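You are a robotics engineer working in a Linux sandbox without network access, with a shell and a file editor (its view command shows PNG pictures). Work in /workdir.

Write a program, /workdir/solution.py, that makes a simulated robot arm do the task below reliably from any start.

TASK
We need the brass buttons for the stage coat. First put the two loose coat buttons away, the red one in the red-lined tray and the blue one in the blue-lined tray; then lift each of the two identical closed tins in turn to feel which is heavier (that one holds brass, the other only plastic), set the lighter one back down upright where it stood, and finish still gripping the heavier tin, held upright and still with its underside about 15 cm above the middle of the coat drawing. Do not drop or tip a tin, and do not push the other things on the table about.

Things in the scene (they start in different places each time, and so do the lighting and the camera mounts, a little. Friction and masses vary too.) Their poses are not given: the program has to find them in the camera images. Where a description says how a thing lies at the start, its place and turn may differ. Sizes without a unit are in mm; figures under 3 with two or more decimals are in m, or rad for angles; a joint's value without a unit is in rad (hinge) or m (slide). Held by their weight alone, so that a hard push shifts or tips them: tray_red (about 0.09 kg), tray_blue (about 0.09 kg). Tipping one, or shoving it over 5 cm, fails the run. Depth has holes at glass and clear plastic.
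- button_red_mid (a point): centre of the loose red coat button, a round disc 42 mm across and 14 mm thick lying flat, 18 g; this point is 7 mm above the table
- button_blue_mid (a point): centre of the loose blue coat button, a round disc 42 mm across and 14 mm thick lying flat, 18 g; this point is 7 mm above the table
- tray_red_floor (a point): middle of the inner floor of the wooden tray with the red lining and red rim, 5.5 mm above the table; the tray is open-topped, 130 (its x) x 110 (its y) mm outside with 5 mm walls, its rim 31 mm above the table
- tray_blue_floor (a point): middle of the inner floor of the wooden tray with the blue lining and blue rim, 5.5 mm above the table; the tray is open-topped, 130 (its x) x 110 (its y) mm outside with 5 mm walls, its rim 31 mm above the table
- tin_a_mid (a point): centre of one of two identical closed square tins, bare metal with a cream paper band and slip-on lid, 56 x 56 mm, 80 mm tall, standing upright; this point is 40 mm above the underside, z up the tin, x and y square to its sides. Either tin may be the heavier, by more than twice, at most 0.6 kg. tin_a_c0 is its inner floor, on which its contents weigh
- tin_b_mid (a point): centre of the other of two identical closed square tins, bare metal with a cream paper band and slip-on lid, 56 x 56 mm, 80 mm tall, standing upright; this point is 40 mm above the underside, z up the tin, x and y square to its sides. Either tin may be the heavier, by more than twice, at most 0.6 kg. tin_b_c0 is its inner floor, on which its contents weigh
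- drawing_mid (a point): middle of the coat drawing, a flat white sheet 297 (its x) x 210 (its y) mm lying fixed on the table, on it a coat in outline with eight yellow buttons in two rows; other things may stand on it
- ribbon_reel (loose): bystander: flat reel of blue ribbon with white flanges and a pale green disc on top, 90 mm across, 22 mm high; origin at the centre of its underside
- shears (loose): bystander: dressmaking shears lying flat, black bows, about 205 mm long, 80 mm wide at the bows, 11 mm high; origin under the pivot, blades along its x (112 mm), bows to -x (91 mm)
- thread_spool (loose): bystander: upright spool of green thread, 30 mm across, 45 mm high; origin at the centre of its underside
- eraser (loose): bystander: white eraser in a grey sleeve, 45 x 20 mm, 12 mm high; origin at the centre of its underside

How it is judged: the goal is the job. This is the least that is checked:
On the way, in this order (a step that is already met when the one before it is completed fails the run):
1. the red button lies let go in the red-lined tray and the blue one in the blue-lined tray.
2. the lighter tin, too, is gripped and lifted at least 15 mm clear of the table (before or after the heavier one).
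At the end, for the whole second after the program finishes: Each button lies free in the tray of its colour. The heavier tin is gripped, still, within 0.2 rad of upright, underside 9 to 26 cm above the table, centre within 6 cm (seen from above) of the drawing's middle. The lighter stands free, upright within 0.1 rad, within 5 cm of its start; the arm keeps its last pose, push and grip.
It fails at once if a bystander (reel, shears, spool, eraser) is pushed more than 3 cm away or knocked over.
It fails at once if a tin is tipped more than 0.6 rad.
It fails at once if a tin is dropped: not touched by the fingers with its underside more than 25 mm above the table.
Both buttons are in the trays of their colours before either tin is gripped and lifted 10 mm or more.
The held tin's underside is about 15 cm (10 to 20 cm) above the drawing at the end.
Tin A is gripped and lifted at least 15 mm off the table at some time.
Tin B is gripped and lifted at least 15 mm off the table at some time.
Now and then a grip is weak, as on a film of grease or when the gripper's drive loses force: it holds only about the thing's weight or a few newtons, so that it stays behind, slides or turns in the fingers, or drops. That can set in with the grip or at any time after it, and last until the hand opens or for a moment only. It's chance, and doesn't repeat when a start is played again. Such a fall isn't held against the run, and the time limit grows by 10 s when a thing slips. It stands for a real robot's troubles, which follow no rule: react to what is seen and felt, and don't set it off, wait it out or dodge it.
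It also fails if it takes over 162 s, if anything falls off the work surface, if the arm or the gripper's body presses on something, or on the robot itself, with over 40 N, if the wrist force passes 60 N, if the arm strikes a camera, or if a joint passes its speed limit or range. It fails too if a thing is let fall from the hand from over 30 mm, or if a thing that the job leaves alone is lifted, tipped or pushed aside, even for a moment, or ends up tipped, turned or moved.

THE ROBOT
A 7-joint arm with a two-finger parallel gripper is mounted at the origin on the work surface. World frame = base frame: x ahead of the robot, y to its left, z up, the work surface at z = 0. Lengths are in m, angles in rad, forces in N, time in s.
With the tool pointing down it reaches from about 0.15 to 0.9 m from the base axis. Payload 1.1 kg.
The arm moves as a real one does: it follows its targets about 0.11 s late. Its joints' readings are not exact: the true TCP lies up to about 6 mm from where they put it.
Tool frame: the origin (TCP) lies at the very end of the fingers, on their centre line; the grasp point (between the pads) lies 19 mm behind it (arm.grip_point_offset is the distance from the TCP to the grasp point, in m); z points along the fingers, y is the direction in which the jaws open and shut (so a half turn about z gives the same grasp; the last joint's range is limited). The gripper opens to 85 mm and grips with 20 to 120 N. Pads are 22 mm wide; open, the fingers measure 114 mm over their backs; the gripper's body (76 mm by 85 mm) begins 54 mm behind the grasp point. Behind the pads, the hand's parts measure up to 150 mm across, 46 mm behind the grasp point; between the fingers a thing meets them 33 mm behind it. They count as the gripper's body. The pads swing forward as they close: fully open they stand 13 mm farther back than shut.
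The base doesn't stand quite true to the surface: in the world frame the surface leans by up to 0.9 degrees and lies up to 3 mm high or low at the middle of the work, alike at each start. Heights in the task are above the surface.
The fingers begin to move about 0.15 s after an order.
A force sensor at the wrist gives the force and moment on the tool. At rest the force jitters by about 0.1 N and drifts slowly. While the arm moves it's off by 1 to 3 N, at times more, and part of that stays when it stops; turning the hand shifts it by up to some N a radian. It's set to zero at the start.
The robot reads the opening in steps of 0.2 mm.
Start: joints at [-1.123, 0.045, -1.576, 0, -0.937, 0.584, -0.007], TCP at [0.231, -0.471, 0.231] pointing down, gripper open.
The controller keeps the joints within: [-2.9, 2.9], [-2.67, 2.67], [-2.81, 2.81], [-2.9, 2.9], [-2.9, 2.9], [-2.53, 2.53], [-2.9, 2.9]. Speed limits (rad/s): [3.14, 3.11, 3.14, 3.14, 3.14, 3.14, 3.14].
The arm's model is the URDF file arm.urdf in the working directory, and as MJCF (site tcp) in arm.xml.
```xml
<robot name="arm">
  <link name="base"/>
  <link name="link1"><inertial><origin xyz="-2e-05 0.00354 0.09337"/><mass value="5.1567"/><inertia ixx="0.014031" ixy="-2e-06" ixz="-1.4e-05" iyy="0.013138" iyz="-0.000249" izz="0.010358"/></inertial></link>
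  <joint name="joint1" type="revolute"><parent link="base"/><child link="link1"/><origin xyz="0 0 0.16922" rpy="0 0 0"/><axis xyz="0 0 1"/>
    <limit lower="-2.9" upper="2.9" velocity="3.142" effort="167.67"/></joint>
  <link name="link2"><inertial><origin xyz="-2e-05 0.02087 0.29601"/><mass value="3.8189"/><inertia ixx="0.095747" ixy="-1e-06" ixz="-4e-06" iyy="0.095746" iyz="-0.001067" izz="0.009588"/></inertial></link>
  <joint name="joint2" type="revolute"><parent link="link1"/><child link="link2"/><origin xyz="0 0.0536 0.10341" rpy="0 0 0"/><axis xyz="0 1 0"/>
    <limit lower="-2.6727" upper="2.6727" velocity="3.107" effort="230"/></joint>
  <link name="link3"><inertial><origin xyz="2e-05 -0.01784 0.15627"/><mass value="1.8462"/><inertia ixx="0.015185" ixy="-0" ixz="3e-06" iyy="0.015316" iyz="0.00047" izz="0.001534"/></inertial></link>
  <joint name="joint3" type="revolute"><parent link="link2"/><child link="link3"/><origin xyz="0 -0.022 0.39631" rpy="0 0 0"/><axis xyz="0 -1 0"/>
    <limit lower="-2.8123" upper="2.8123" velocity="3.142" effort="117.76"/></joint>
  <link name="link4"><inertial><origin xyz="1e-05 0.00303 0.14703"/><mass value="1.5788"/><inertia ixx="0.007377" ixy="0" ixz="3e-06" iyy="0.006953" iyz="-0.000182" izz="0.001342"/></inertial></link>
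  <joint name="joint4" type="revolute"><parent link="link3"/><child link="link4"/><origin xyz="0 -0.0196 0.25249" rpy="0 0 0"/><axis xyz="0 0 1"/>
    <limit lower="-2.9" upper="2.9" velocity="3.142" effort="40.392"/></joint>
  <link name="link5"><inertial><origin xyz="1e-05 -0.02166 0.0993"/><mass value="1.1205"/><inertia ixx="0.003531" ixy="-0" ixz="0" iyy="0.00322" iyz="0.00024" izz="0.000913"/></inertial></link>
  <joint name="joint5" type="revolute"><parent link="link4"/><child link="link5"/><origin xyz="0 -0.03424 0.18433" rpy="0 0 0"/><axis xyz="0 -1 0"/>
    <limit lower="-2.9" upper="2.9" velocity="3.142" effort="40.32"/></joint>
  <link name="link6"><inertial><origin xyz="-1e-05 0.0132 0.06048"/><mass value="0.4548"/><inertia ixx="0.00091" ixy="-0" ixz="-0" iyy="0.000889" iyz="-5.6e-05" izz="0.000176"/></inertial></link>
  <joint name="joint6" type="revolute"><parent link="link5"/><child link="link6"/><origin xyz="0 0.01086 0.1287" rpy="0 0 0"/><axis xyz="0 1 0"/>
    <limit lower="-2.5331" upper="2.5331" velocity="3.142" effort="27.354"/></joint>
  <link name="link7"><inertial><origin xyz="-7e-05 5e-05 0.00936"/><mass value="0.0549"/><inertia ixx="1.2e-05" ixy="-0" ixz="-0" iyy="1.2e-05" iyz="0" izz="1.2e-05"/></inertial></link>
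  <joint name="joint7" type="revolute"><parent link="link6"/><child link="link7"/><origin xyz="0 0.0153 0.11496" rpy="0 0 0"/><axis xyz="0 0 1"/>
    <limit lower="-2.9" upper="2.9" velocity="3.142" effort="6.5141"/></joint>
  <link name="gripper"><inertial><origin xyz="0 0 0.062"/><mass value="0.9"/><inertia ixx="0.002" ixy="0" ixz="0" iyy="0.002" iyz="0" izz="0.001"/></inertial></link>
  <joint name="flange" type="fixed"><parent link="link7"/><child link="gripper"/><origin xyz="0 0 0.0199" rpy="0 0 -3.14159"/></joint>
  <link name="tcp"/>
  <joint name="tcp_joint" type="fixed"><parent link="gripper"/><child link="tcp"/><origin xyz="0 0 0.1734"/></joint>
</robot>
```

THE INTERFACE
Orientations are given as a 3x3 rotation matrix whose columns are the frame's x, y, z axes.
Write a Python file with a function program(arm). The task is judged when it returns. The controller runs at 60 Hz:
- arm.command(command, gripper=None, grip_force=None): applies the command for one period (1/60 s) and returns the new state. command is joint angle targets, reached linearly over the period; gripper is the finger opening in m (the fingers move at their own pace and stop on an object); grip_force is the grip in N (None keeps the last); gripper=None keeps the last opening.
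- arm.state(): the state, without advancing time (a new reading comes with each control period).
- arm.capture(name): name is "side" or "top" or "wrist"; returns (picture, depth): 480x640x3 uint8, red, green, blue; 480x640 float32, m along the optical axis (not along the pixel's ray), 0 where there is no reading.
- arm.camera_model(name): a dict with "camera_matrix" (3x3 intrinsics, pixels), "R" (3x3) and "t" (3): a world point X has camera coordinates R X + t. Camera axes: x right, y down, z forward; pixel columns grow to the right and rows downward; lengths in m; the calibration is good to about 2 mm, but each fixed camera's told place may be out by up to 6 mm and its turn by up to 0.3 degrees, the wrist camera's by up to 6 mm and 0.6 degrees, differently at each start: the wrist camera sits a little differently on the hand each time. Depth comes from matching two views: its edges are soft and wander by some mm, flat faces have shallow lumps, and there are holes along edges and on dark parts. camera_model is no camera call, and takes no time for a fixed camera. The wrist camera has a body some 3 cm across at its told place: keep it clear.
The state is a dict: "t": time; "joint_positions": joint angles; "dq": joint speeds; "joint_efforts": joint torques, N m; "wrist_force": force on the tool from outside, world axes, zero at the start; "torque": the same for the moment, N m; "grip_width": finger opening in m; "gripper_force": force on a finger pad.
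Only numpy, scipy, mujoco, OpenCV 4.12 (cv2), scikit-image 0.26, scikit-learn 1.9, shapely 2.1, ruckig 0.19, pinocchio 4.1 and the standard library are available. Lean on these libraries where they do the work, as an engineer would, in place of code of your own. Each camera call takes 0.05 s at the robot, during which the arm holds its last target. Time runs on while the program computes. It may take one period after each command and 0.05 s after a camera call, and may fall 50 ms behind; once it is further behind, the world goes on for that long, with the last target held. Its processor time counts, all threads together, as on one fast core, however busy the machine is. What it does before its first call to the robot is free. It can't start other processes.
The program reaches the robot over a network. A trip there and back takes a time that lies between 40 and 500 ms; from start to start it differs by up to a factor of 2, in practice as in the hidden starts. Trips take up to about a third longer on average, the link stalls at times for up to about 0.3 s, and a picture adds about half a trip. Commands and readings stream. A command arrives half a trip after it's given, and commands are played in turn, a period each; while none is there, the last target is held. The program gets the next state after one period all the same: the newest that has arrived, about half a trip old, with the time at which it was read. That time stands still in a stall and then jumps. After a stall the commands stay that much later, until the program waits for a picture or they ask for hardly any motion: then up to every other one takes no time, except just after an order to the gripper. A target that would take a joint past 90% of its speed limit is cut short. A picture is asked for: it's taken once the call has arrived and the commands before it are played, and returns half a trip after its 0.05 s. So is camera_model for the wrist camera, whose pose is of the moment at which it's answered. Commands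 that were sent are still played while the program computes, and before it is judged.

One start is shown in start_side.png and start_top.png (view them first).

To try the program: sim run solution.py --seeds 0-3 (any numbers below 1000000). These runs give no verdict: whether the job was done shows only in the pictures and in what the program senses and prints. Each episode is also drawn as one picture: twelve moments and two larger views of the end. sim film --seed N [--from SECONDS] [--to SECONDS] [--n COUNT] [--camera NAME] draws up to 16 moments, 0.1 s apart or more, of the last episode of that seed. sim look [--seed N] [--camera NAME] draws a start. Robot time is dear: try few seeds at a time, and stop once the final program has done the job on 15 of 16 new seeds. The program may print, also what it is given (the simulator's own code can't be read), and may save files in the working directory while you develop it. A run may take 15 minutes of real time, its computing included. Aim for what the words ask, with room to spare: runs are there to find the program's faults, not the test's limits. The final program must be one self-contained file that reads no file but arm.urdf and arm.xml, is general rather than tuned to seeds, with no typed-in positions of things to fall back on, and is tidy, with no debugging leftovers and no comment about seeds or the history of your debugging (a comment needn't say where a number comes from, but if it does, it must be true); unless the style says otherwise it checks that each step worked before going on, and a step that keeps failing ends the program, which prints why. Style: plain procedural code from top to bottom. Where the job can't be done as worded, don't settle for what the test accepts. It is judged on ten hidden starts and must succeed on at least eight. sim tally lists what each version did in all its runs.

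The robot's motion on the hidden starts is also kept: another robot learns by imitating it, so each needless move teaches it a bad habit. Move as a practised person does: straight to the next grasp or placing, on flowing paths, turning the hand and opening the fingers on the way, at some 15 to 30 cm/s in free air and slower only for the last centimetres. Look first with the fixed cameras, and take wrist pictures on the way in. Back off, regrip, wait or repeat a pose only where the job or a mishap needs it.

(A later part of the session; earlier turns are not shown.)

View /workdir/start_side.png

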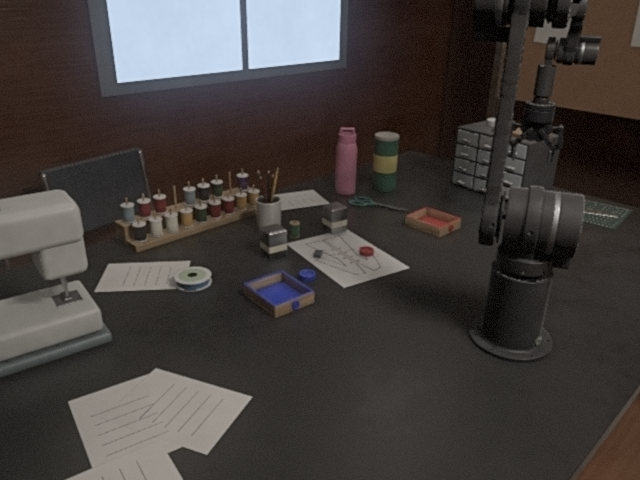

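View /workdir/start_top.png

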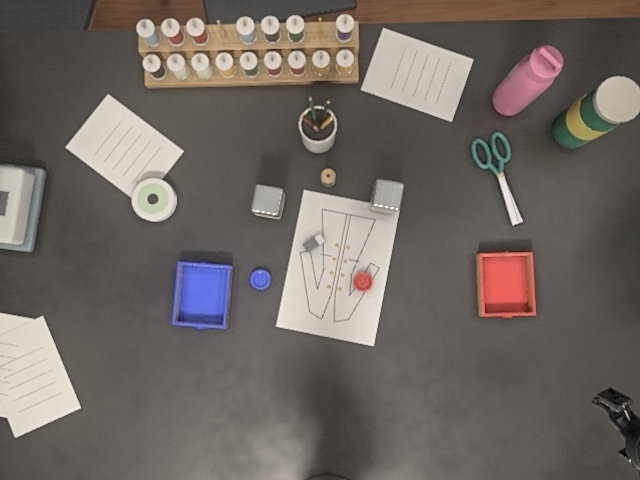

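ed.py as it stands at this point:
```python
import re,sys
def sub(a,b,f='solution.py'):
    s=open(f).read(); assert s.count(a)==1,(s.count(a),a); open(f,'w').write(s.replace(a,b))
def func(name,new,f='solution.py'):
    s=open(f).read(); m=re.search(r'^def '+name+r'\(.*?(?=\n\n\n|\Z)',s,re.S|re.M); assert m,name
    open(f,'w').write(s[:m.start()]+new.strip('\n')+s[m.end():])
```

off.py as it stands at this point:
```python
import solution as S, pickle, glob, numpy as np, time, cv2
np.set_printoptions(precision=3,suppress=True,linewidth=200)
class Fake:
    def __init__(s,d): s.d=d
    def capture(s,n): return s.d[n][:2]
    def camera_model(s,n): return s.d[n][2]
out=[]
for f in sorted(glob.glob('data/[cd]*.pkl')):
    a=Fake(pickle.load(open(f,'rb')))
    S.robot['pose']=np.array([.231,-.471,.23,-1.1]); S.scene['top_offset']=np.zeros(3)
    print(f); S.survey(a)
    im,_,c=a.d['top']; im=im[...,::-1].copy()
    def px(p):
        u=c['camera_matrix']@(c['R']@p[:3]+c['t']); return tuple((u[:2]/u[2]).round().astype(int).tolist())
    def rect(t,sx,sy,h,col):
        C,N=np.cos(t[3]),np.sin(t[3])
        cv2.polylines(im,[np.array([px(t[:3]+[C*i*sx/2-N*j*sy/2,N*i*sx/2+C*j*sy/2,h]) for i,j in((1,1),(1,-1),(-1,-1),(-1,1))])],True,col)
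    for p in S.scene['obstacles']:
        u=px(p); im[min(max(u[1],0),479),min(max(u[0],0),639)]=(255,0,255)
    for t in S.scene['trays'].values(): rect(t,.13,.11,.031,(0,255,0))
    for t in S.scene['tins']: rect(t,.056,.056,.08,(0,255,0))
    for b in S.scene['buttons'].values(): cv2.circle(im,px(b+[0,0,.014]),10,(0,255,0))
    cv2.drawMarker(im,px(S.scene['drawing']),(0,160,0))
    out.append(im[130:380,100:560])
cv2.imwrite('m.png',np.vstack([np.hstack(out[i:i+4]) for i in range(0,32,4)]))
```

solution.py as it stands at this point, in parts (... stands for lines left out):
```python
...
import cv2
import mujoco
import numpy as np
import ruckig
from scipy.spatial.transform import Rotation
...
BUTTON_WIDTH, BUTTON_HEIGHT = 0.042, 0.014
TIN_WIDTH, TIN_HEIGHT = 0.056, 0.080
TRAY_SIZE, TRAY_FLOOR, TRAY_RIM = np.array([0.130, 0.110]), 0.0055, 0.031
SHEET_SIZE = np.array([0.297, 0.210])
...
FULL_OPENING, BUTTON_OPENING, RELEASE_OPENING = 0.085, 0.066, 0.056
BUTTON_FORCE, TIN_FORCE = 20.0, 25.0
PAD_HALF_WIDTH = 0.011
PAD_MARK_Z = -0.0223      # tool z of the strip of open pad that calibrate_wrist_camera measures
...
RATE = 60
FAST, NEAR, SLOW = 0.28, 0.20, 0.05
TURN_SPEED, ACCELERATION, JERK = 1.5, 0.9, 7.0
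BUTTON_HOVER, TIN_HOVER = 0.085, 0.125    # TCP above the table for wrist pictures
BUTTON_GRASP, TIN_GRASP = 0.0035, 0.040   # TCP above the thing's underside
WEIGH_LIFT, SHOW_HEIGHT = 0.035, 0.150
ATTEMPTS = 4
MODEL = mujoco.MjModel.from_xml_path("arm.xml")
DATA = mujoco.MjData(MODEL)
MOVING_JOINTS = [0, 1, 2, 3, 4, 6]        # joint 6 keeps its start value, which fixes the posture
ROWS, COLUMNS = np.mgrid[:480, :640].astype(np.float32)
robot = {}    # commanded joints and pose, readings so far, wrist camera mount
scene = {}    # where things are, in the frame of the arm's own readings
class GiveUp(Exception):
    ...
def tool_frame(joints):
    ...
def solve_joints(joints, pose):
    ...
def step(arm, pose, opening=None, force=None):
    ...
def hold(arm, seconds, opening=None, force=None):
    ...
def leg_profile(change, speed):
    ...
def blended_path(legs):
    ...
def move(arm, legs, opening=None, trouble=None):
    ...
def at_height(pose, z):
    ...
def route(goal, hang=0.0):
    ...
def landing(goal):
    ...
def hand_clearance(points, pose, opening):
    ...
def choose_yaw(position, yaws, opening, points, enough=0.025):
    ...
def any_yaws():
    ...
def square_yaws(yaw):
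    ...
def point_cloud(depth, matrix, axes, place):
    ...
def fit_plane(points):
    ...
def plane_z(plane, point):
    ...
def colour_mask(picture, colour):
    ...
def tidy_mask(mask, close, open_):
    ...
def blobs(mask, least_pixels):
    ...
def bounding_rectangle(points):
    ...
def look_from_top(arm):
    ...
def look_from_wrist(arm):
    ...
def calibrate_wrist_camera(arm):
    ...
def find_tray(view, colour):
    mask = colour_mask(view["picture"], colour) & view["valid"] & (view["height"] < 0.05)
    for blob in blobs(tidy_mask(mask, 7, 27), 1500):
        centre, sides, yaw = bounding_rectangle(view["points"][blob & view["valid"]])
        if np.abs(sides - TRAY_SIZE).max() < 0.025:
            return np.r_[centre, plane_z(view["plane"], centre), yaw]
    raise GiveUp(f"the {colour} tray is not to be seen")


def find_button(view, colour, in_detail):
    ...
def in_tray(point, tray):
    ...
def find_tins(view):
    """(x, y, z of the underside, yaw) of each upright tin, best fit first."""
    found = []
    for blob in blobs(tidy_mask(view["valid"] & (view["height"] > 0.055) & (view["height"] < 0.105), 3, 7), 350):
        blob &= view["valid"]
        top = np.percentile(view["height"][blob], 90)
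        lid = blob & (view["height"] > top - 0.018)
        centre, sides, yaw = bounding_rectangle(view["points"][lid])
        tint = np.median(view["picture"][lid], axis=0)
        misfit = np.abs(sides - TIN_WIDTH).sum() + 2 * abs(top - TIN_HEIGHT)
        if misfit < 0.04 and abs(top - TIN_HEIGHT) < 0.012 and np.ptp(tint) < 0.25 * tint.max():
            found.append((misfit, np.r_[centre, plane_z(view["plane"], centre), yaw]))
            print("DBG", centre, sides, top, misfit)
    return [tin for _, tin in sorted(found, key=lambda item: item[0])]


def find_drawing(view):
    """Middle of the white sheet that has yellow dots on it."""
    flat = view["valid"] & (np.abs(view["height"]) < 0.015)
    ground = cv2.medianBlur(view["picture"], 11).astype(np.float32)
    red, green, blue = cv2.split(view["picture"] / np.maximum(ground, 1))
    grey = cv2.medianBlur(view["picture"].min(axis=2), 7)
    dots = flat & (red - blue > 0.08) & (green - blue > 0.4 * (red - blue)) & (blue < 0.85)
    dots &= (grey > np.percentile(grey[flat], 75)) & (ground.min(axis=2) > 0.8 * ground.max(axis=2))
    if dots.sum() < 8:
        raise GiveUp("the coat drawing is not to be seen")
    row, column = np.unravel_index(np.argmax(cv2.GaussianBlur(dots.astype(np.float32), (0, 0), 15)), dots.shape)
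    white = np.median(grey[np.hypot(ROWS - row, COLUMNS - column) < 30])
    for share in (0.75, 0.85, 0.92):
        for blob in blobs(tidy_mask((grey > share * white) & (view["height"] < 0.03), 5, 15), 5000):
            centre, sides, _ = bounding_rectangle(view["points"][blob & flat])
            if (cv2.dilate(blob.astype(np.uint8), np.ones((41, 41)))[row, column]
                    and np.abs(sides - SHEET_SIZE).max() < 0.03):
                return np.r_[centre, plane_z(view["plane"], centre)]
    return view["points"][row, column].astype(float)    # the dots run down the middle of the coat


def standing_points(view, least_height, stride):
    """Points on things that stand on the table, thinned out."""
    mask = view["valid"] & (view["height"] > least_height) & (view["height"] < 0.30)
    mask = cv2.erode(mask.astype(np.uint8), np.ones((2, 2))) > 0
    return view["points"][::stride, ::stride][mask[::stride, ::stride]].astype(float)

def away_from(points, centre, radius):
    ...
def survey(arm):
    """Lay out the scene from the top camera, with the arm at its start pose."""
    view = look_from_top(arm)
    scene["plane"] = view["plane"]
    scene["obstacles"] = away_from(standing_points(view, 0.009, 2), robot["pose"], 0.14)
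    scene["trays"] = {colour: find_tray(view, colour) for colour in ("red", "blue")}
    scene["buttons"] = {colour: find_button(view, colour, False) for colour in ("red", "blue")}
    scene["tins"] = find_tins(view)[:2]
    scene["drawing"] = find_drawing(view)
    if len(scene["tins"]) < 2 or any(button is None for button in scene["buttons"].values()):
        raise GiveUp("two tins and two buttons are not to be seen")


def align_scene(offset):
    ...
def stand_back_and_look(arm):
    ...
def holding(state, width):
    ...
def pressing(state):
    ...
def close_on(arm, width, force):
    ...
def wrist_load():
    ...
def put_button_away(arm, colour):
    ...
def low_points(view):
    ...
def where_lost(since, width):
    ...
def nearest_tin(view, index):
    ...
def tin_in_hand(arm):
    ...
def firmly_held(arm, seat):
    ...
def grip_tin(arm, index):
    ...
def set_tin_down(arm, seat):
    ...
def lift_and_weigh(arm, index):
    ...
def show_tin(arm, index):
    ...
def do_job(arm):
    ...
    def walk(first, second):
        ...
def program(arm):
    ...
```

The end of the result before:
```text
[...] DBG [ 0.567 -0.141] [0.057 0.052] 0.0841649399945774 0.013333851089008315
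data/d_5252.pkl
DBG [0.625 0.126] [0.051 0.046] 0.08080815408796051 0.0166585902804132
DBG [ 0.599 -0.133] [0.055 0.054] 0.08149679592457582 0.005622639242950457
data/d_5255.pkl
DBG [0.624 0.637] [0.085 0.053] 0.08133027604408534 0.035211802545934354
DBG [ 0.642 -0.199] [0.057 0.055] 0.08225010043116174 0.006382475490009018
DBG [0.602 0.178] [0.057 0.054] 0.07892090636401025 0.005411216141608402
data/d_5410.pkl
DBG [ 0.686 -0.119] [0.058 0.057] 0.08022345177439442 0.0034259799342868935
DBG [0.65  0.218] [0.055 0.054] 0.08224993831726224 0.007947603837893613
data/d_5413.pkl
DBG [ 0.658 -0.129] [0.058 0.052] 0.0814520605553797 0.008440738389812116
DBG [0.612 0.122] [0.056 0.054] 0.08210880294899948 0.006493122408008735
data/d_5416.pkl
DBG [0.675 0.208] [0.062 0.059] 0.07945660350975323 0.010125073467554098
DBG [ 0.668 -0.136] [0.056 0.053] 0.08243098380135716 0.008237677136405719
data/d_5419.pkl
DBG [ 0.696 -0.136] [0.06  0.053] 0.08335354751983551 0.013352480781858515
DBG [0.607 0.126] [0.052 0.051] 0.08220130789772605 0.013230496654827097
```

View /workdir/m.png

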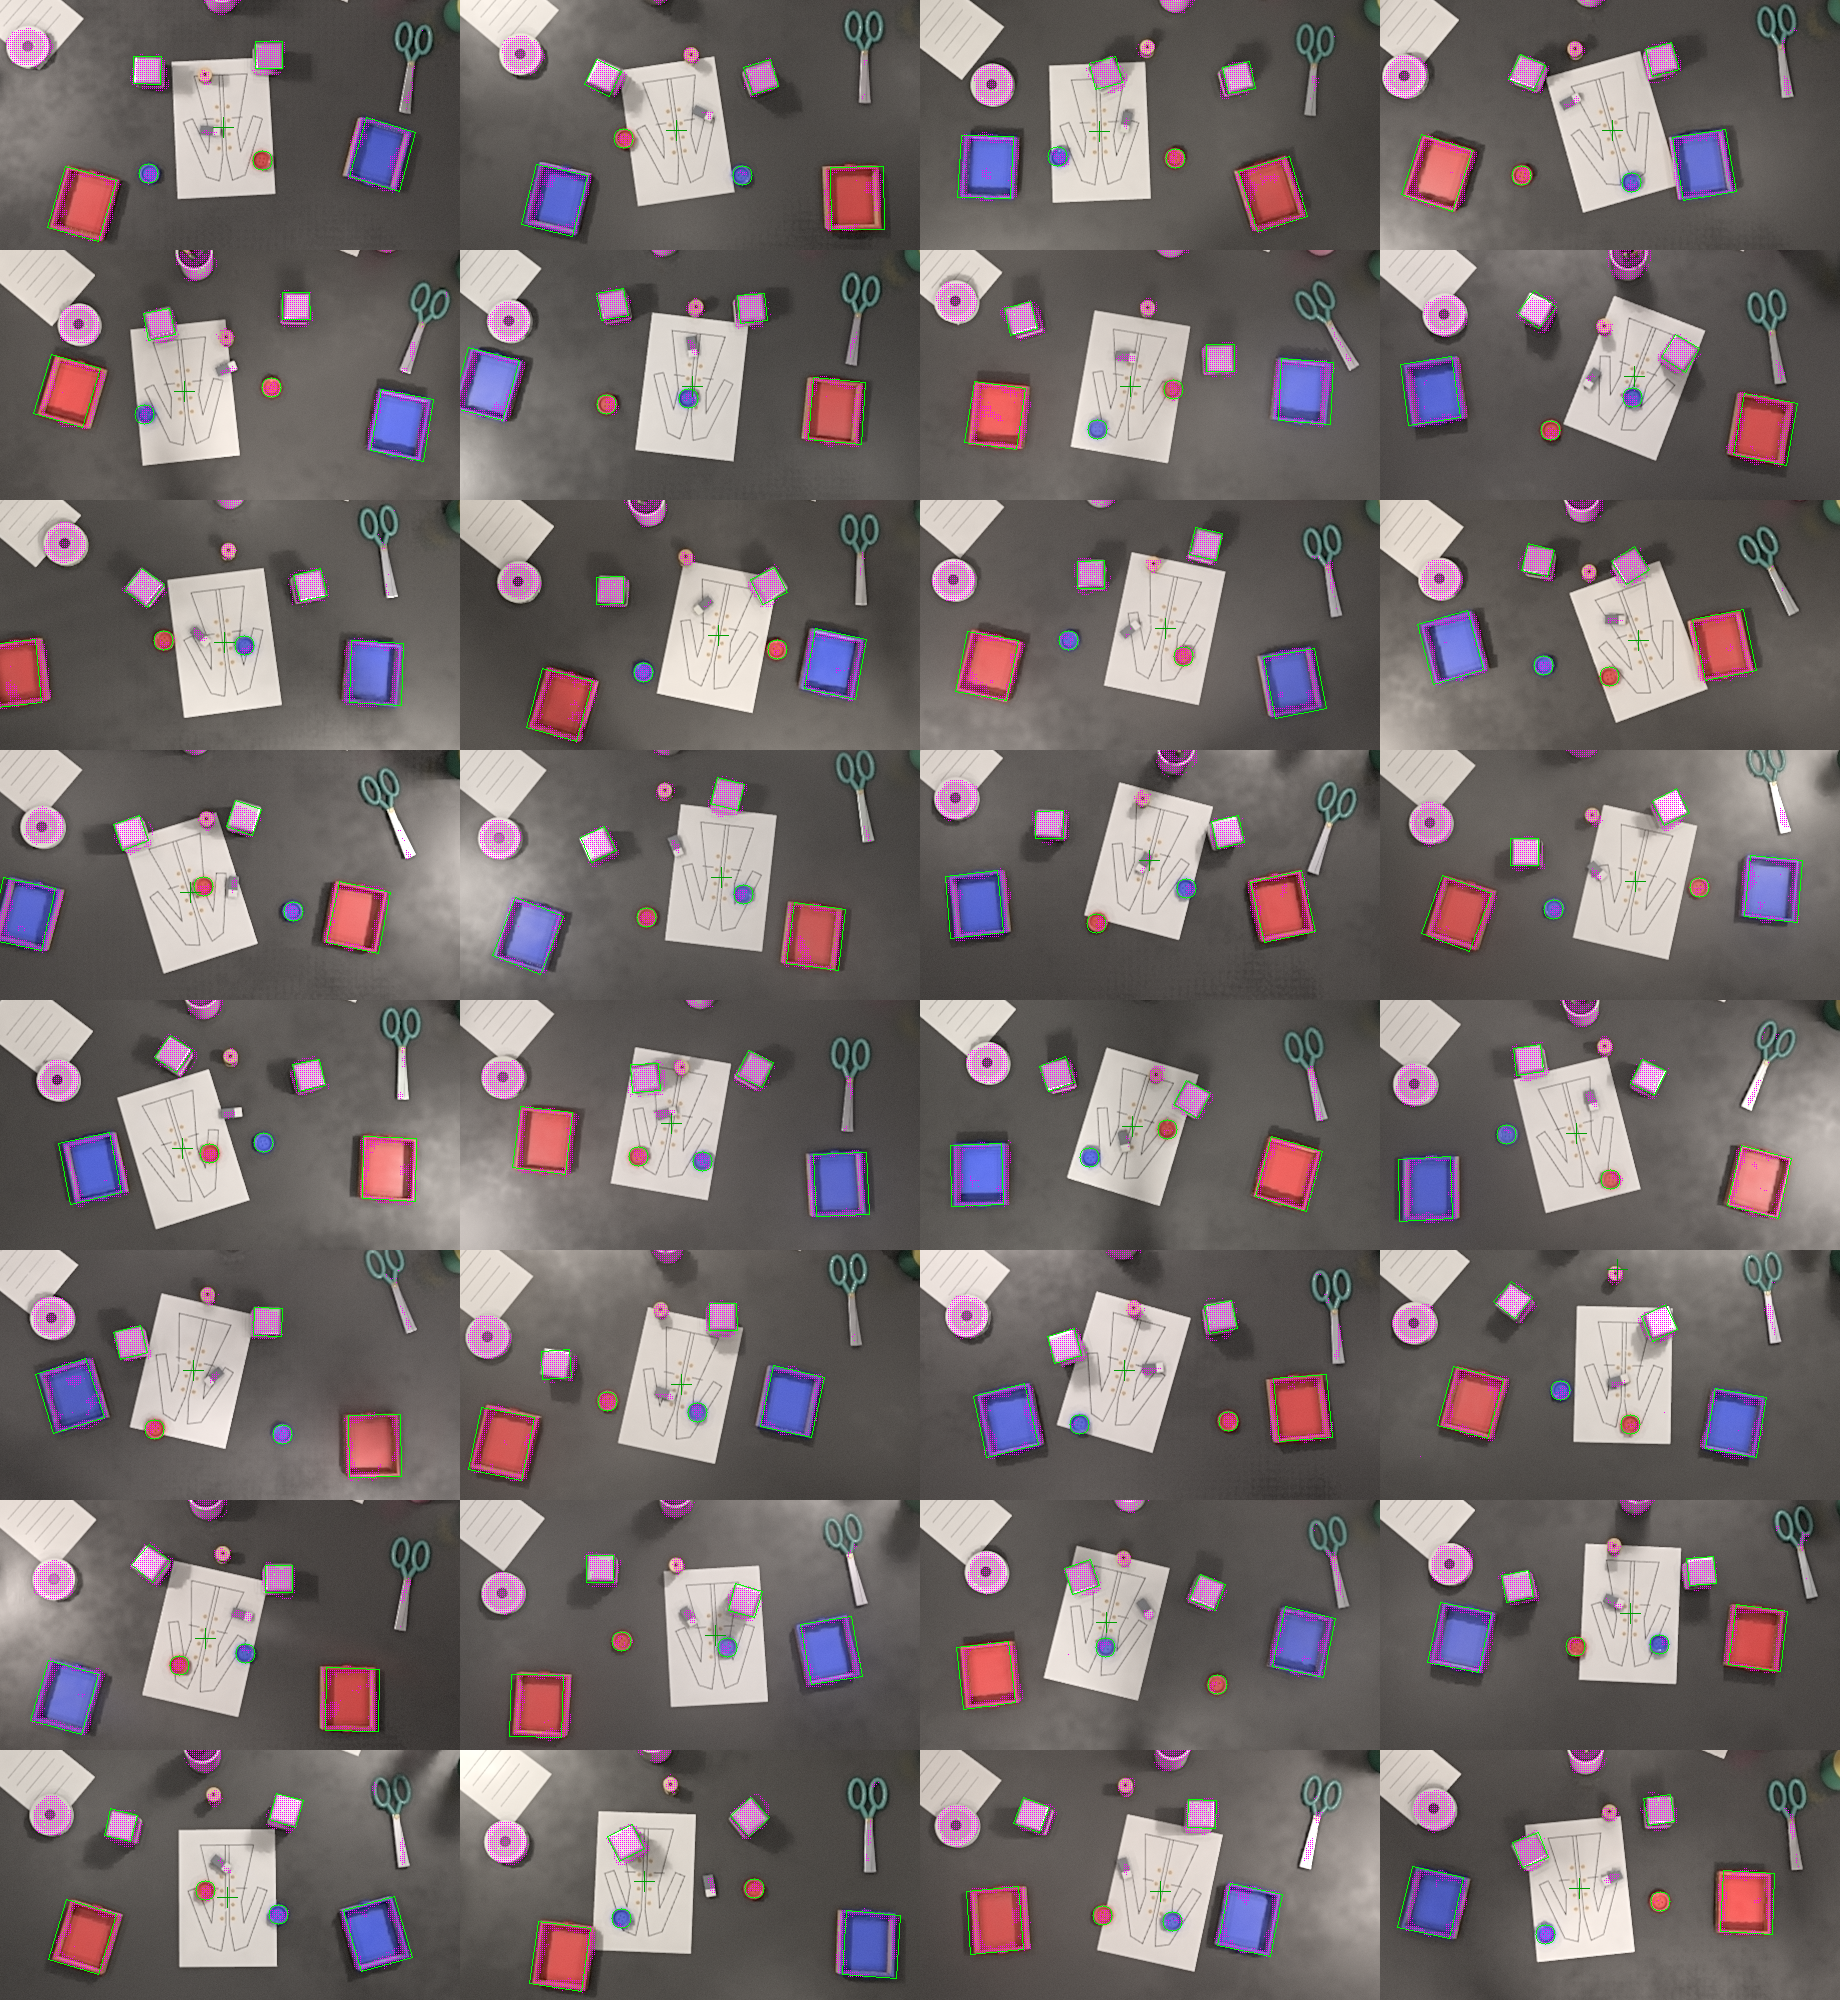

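```bash
cd /workdir; cat > e1.py <<'E'
from ed import *
func('find_drawing','''
def find_drawing(view):
    """Middle of the bright patch that has the sheet's size and yellow dots on it."""
    flat = view["valid"] & (np.abs(view["height"]) < 0.015)
    ground = cv2.medianBlur(view["picture"], 11).astype(np.float32)
    red, green, blue = cv2.split(view["picture"] / np.maximum(ground, 1))
    dots = flat & (red - blue > 0.06) & (green - blue > 0.4 * (red - blue)) & (blue < 0.9)
    grey = cv2.medianBlur(view["picture"].min(axis=2), 7)
    best, least_misfit = None, 0.06
    for level in np.linspace(np.median(grey[flat]), np.percentile(grey[flat], 99), 10)[1:-1]:
        for blob in blobs(tidy_mask((grey > level) & (view["height"] < 0.03), 3, 11), 6000):
            centre, sides, _ = bounding_rectangle(view["points"][blob & flat])
            misfit = np.abs(sides - SHEET_SIZE).sum()
            central_dots = np.linalg.norm(view["points"][dots][:, :2] - centre, axis=1) < 0.07
            if misfit < least_misfit and central_dots.sum() >= 8:
                best, least_misfit = np.r_[centre, plane_z(view["plane"], centre)], misfit
                nd = central_dots.sum()
    print("DBG drawing", best, least_misfit, nd)
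    if best is None:
        raise GiveUp("the coat drawing is not to be seen")
    return best
''')
sub('''            print("DBG", centre, sides, top, misfit)\n''','')
sub('tidy_mask(mask, 7, 27)','tidy_mask(mask, 11, 27)')
E
python e1.py; python off.py | grep DBG
cat > spy.py <<'E'


import pickle as _pk, os as _os
_program = program
class _Spy:
    def __init__(s, a): s.a=a; s.log=[]; s.caps=[]
    def state(s): return s.a.state()
    def camera_model(s,n): return s.a.camera_model(n)
    def command(s,q,g=None,f=None):
        st=s.a.command(q,g,f); s.log.append((robot['pose'],g,st)); return st
    def capture(s,n):
        r=s.a.capture(n); s.caps.append((n,len(s.log),r,s.a.state())); return r
def program(arm):
    s=_Spy(arm); name=f'logs/{_os.getpid()}.pkl'; print('LOG',name)
    try: _program(s)
    finally: _pk.dump((s.log,s.caps,{k:v for k,v in robot.items() if k!='states'},scene,arm.camera_model('top')),open(name,'wb'))
E
mkdir -p logs; cat solution.py spy.py > dev.py; time sim run dev.py --seeds 0-2
```

```text
DBG drawing [ 0.546 -0.018  0.007] 0.0009819488525390774 92
DBG drawing [0.514 0.022 0.014] 0.0008532409667968699 112
DBG drawing [0.532 0.092 0.004] 0.0002833404541015827 104
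DBG drawing [ 0.536 -0.036  0.   ] 0.0009926147460937451 114
DBG drawing [0.512 0.085 0.004] 0.00039839172363284603 110
DBG drawing [ 0.511 -0.034  0.004] 0.00038111877441407427 106
DBG drawing [0.525 0.006 0.001] 0.0010377502441406838 105
DBG drawing [ 0.542 -0.062 -0.005] 0.0009967498779296924 110
DBG drawing [ 0.506 -0.03   0.008] 0.0005350189208984391 106
DBG drawing [ 0.518 -0.072 -0.   ] 0.001182418823242215 104
DBG drawing [ 0.515 -0.07   0.001] 0.001057708740234392 98
DBG drawing [ 0.518 -0.084  0.01 ] 0.0002179260253906412 103
DBG drawing [0.509 0.056 0.002] 0.0002603607177734113 86
DBG drawing [ 0.537 -0.087 -0.002] 0.0006919250488281181 109
DBG drawing [ 0.553 -0.027  0.005] 0.0006973571777343646 84
DBG drawing [ 0.521 -0.063  0.005] 0.0005517425537109322 97
DBG drawing [0.506 0.089 0.006] 0.0006632232666015647 106
DBG drawing [0.533 0.038 0.002] 0.0007657165527343579 91
DBG drawing [0.521 0.028 0.006] 0.0008314208984375182 86
DBG drawing [ 0.536  0.041 -0.005] 0.000978820800781266 100
DBG drawing [0.54  0.036 0.013] 0.0005850982666015525 105
DBG drawing [ 0.538 -0.017  0.009] 0.0004694061279297279 104
DBG drawing [0.551 0.043 0.005] 0.0006320953369140514 114
DBG drawing [ 0.53  -0.058  0.001] 0.0012897644042969003 74
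DBG drawing [ 0.515  0.053 -0.005] 0.0010000457763672255 111
DBG drawing [ 0.497 -0.082 -0.005] 0.0006295471191406499 120
DBG drawing [0.534 0.077 0.007] 0.00017260742187499845 83
DBG drawing [ 0.556 -0.059  0.002] 0.00034883117675779673 109
DBG drawing [ 0.507 -0.     0.016] 0.001243896484374979 104
DBG drawing [ 0.534  0.094 -0.002] 0.0014740753173828336 105
DBG drawing [ 0.515 -0.05  -0.   ] 0.00018334960937496647 120
DBG drawing [0.534 0.026 0.006] 0.0006110076904296546 99
seed 0: ran (49.55 s, 0.2 s of it while the program computed)
  peaks (forces smoothed over 0.04 s; joint_speed as a share of its limit): {'wrist_N': 13.59, 'joint_speed': 0.52}
  printed:
    LOG logs/5676.pkl
    DBG drawing [ 5.36203430e-01 -3.58058624e-02  3.58977506e-04] 0.0009926147460937451 114
    the blue button lies in its tray
    the red button did not arrive in its tray
    DBG (np.float64(0.0003716964366815151), np.float64(0.015493042105312353)) 4.696240127009937 -0.03815313897986826 0.055943999999999994 27.4529729783535
    DBG (np.float64(-0.001167562797520165), np.float64(0.01618128473626595)) 2.277383697097709 0.22176935540999648 0.055943999999999994 26.789043992757797
    the tins weigh 4.70 N and 2.28 N
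    DBG (np.float64(-0.0008195106252375794), np.float64(0.01306546885127991)) 4.8474700622170195 -0.006410384351169242 0.055943999999999994 27.42788001894951
    DBG (np.float64(-0.0008625848556918433), np.float64(0.013166452359680014))
    done: the heavier tin is held over the drawing
seed 1: ran (54.76 s, 0.2 s of it while the program computed)
  peaks (forces smoothed over 0.04 s; joint_speed as a share of its limit): {'wrist_N': 12.88, 'joint_speed': 0.48}
  printed:
    LOG logs/5675.pkl
    DBG drawing [0.53206744 0.09244898 0.0038028 ] 0.0002833404541015827 104
    the red button slipped out
    the red button lies in its tray
    the blue button lies in its tray
    DBG (np.float64(-0.0010109166019350857), np.float64(0.024432790407769654)) 5.104882383372057 -0.07044240428190705 0.055943999999999994 27.502042651176453
    DBG (np.float64(-0.0009155494387307964), np.float64(0.02361400098357715)) 2.1211047803568372 0.13236634753513749 0.055943999999999994 26.75867646932602
    the tins weigh 5.10 N and 2.12 N
    DBG (np.float64(-0.000708754658759303), np.float64(0.02541988214580028)) 5.206191495574104 0.1749688420995517 0.055776 27.58781522512436
    DBG (np.float64(-0.0007016085558261415), np.float64(0.023700839845155138))
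    done: the heavier tin is held over the drawing
seed 2: ran (43.58 s, 0.17 s of it while the program computed)
  peaks (forces smoothed over 0.04 s; joint_speed as a share of its limit): {'wrist_N': 13.61, 'joint_speed': 0.45}
  printed:
    LOG logs/5677.pkl
    DBG drawing [ 0.54572107 -0.01754993  0.00737631] 0.0009819488525390774 92
    the red button lies in its tray
    the blue button slipped out
    the blue button lies in its tray
    DBG (np.float64(-0.0004638586507130296), np.float64(0.015122999228491106)) 2.345494400005973 0.12118999484994457 0.055943999999999994 26.803344190120697
    DBG (np.float64(0.00018567278251668817), np.float64(0.012264200847567226)) 5.521375521274226 0.0013083840637455075 0.055943999999999994 27.589421421289444
    the tins weigh 2.35 N and 5.52 N
    DBG (np.float64(0.00020118424810423863), np.float64(0.012499107131514881))
    done: the heavier tin is held over the drawing
seed 0 drawn, picture: /workdir/pics/film_41_0.png
seed 1 drawn, picture: /workdir/pics/film_41_1.png
seed 2 drawn, picture: /workdir/pics/film_41_2.png
3 run

real	0m39.287s
user	0m0.021s
sys	0m0.004s
```

View /workdir/pics/film_41_0.png

```bash
cd /workdir; cat > show.py <<'E'
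import sys,pickle,numpy as np,cv2,solution as S
def plot(rows,T,names,W=1900,H=150):
    out=[]
    for ys,n in zip(rows,names):
        im=np.full((H,W,3),255,'u1'); lo=min(y.min() for y in ys); hi=max(y.max() for y in ys)+1e-9
        for t in range(int(T.min()),int(T.max())+1):
            x=int((t-T.min())/np.ptp(T)*W); cv2.line(im,(x,0),(x,H),(225,225,225))
            if t%2==0: cv2.putText(im,str(t),(x,H-2),0,.35,(0,0,0))
        for y,c in zip(ys,[(200,0,0),(0,140,0),(0,0,220)]):
            cv2.polylines(im,[np.c_[(T-T.min())/np.ptp(T)*W,H-8-(y-lo)/(hi-lo)*(H-16)].astype('i4')],False,c)
        cv2.putText(im,f'{n} {lo:.3f}..{hi:.3f}',(5,14),0,.5,(0,0,0)); im[-1]=0; out.append(im)
    return np.vstack(out)
log,caps,rb,sc,cam=pickle.load(open(f'logs/{sys.argv[1]}.pkl','rb'))
T=np.array([s['t'] for _,_,s in log]); P=np.array([S.tool_frame(s['joint_positions'])[0] for _,_,s in log]); C=np.array([p for p,_,_ in log])
F=np.array([s['wrist_force'] for _,_,s in log]); W=np.array([s['grip_width'] for _,_,s in log]); G=np.array([s['gripper_force'] for _,_,s in log])
V=np.r_[0,np.linalg.norm(np.diff(C[:,:3],axis=0),axis=1)*60]
a=plot([[P[:,0],P[:,1]],[P[:,2],C[:,2]],[V],[C[:,3]],list(F.T),[W],[G]],T,['xy','z','cmd speed','yaw','F','width','grip'],W=1920,H=130)
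ims=[]
for n,i,(im,d),s in caps:
    im=cv2.resize(im[...,::-1],(384,288)); cv2.putText(im,f"{s['t']:.1f}",(5,20),0,.7,(0,255,0),2); ims.append(im)
while len(ims)%5: ims.append(ims[0]*0)
cv2.imwrite('m.png',np.vstack([a]+[np.hstack(ims[i:i+5]) for i in range(0,len(ims),5)]))
E
python show.py 5676
```

View /workdir/m.png

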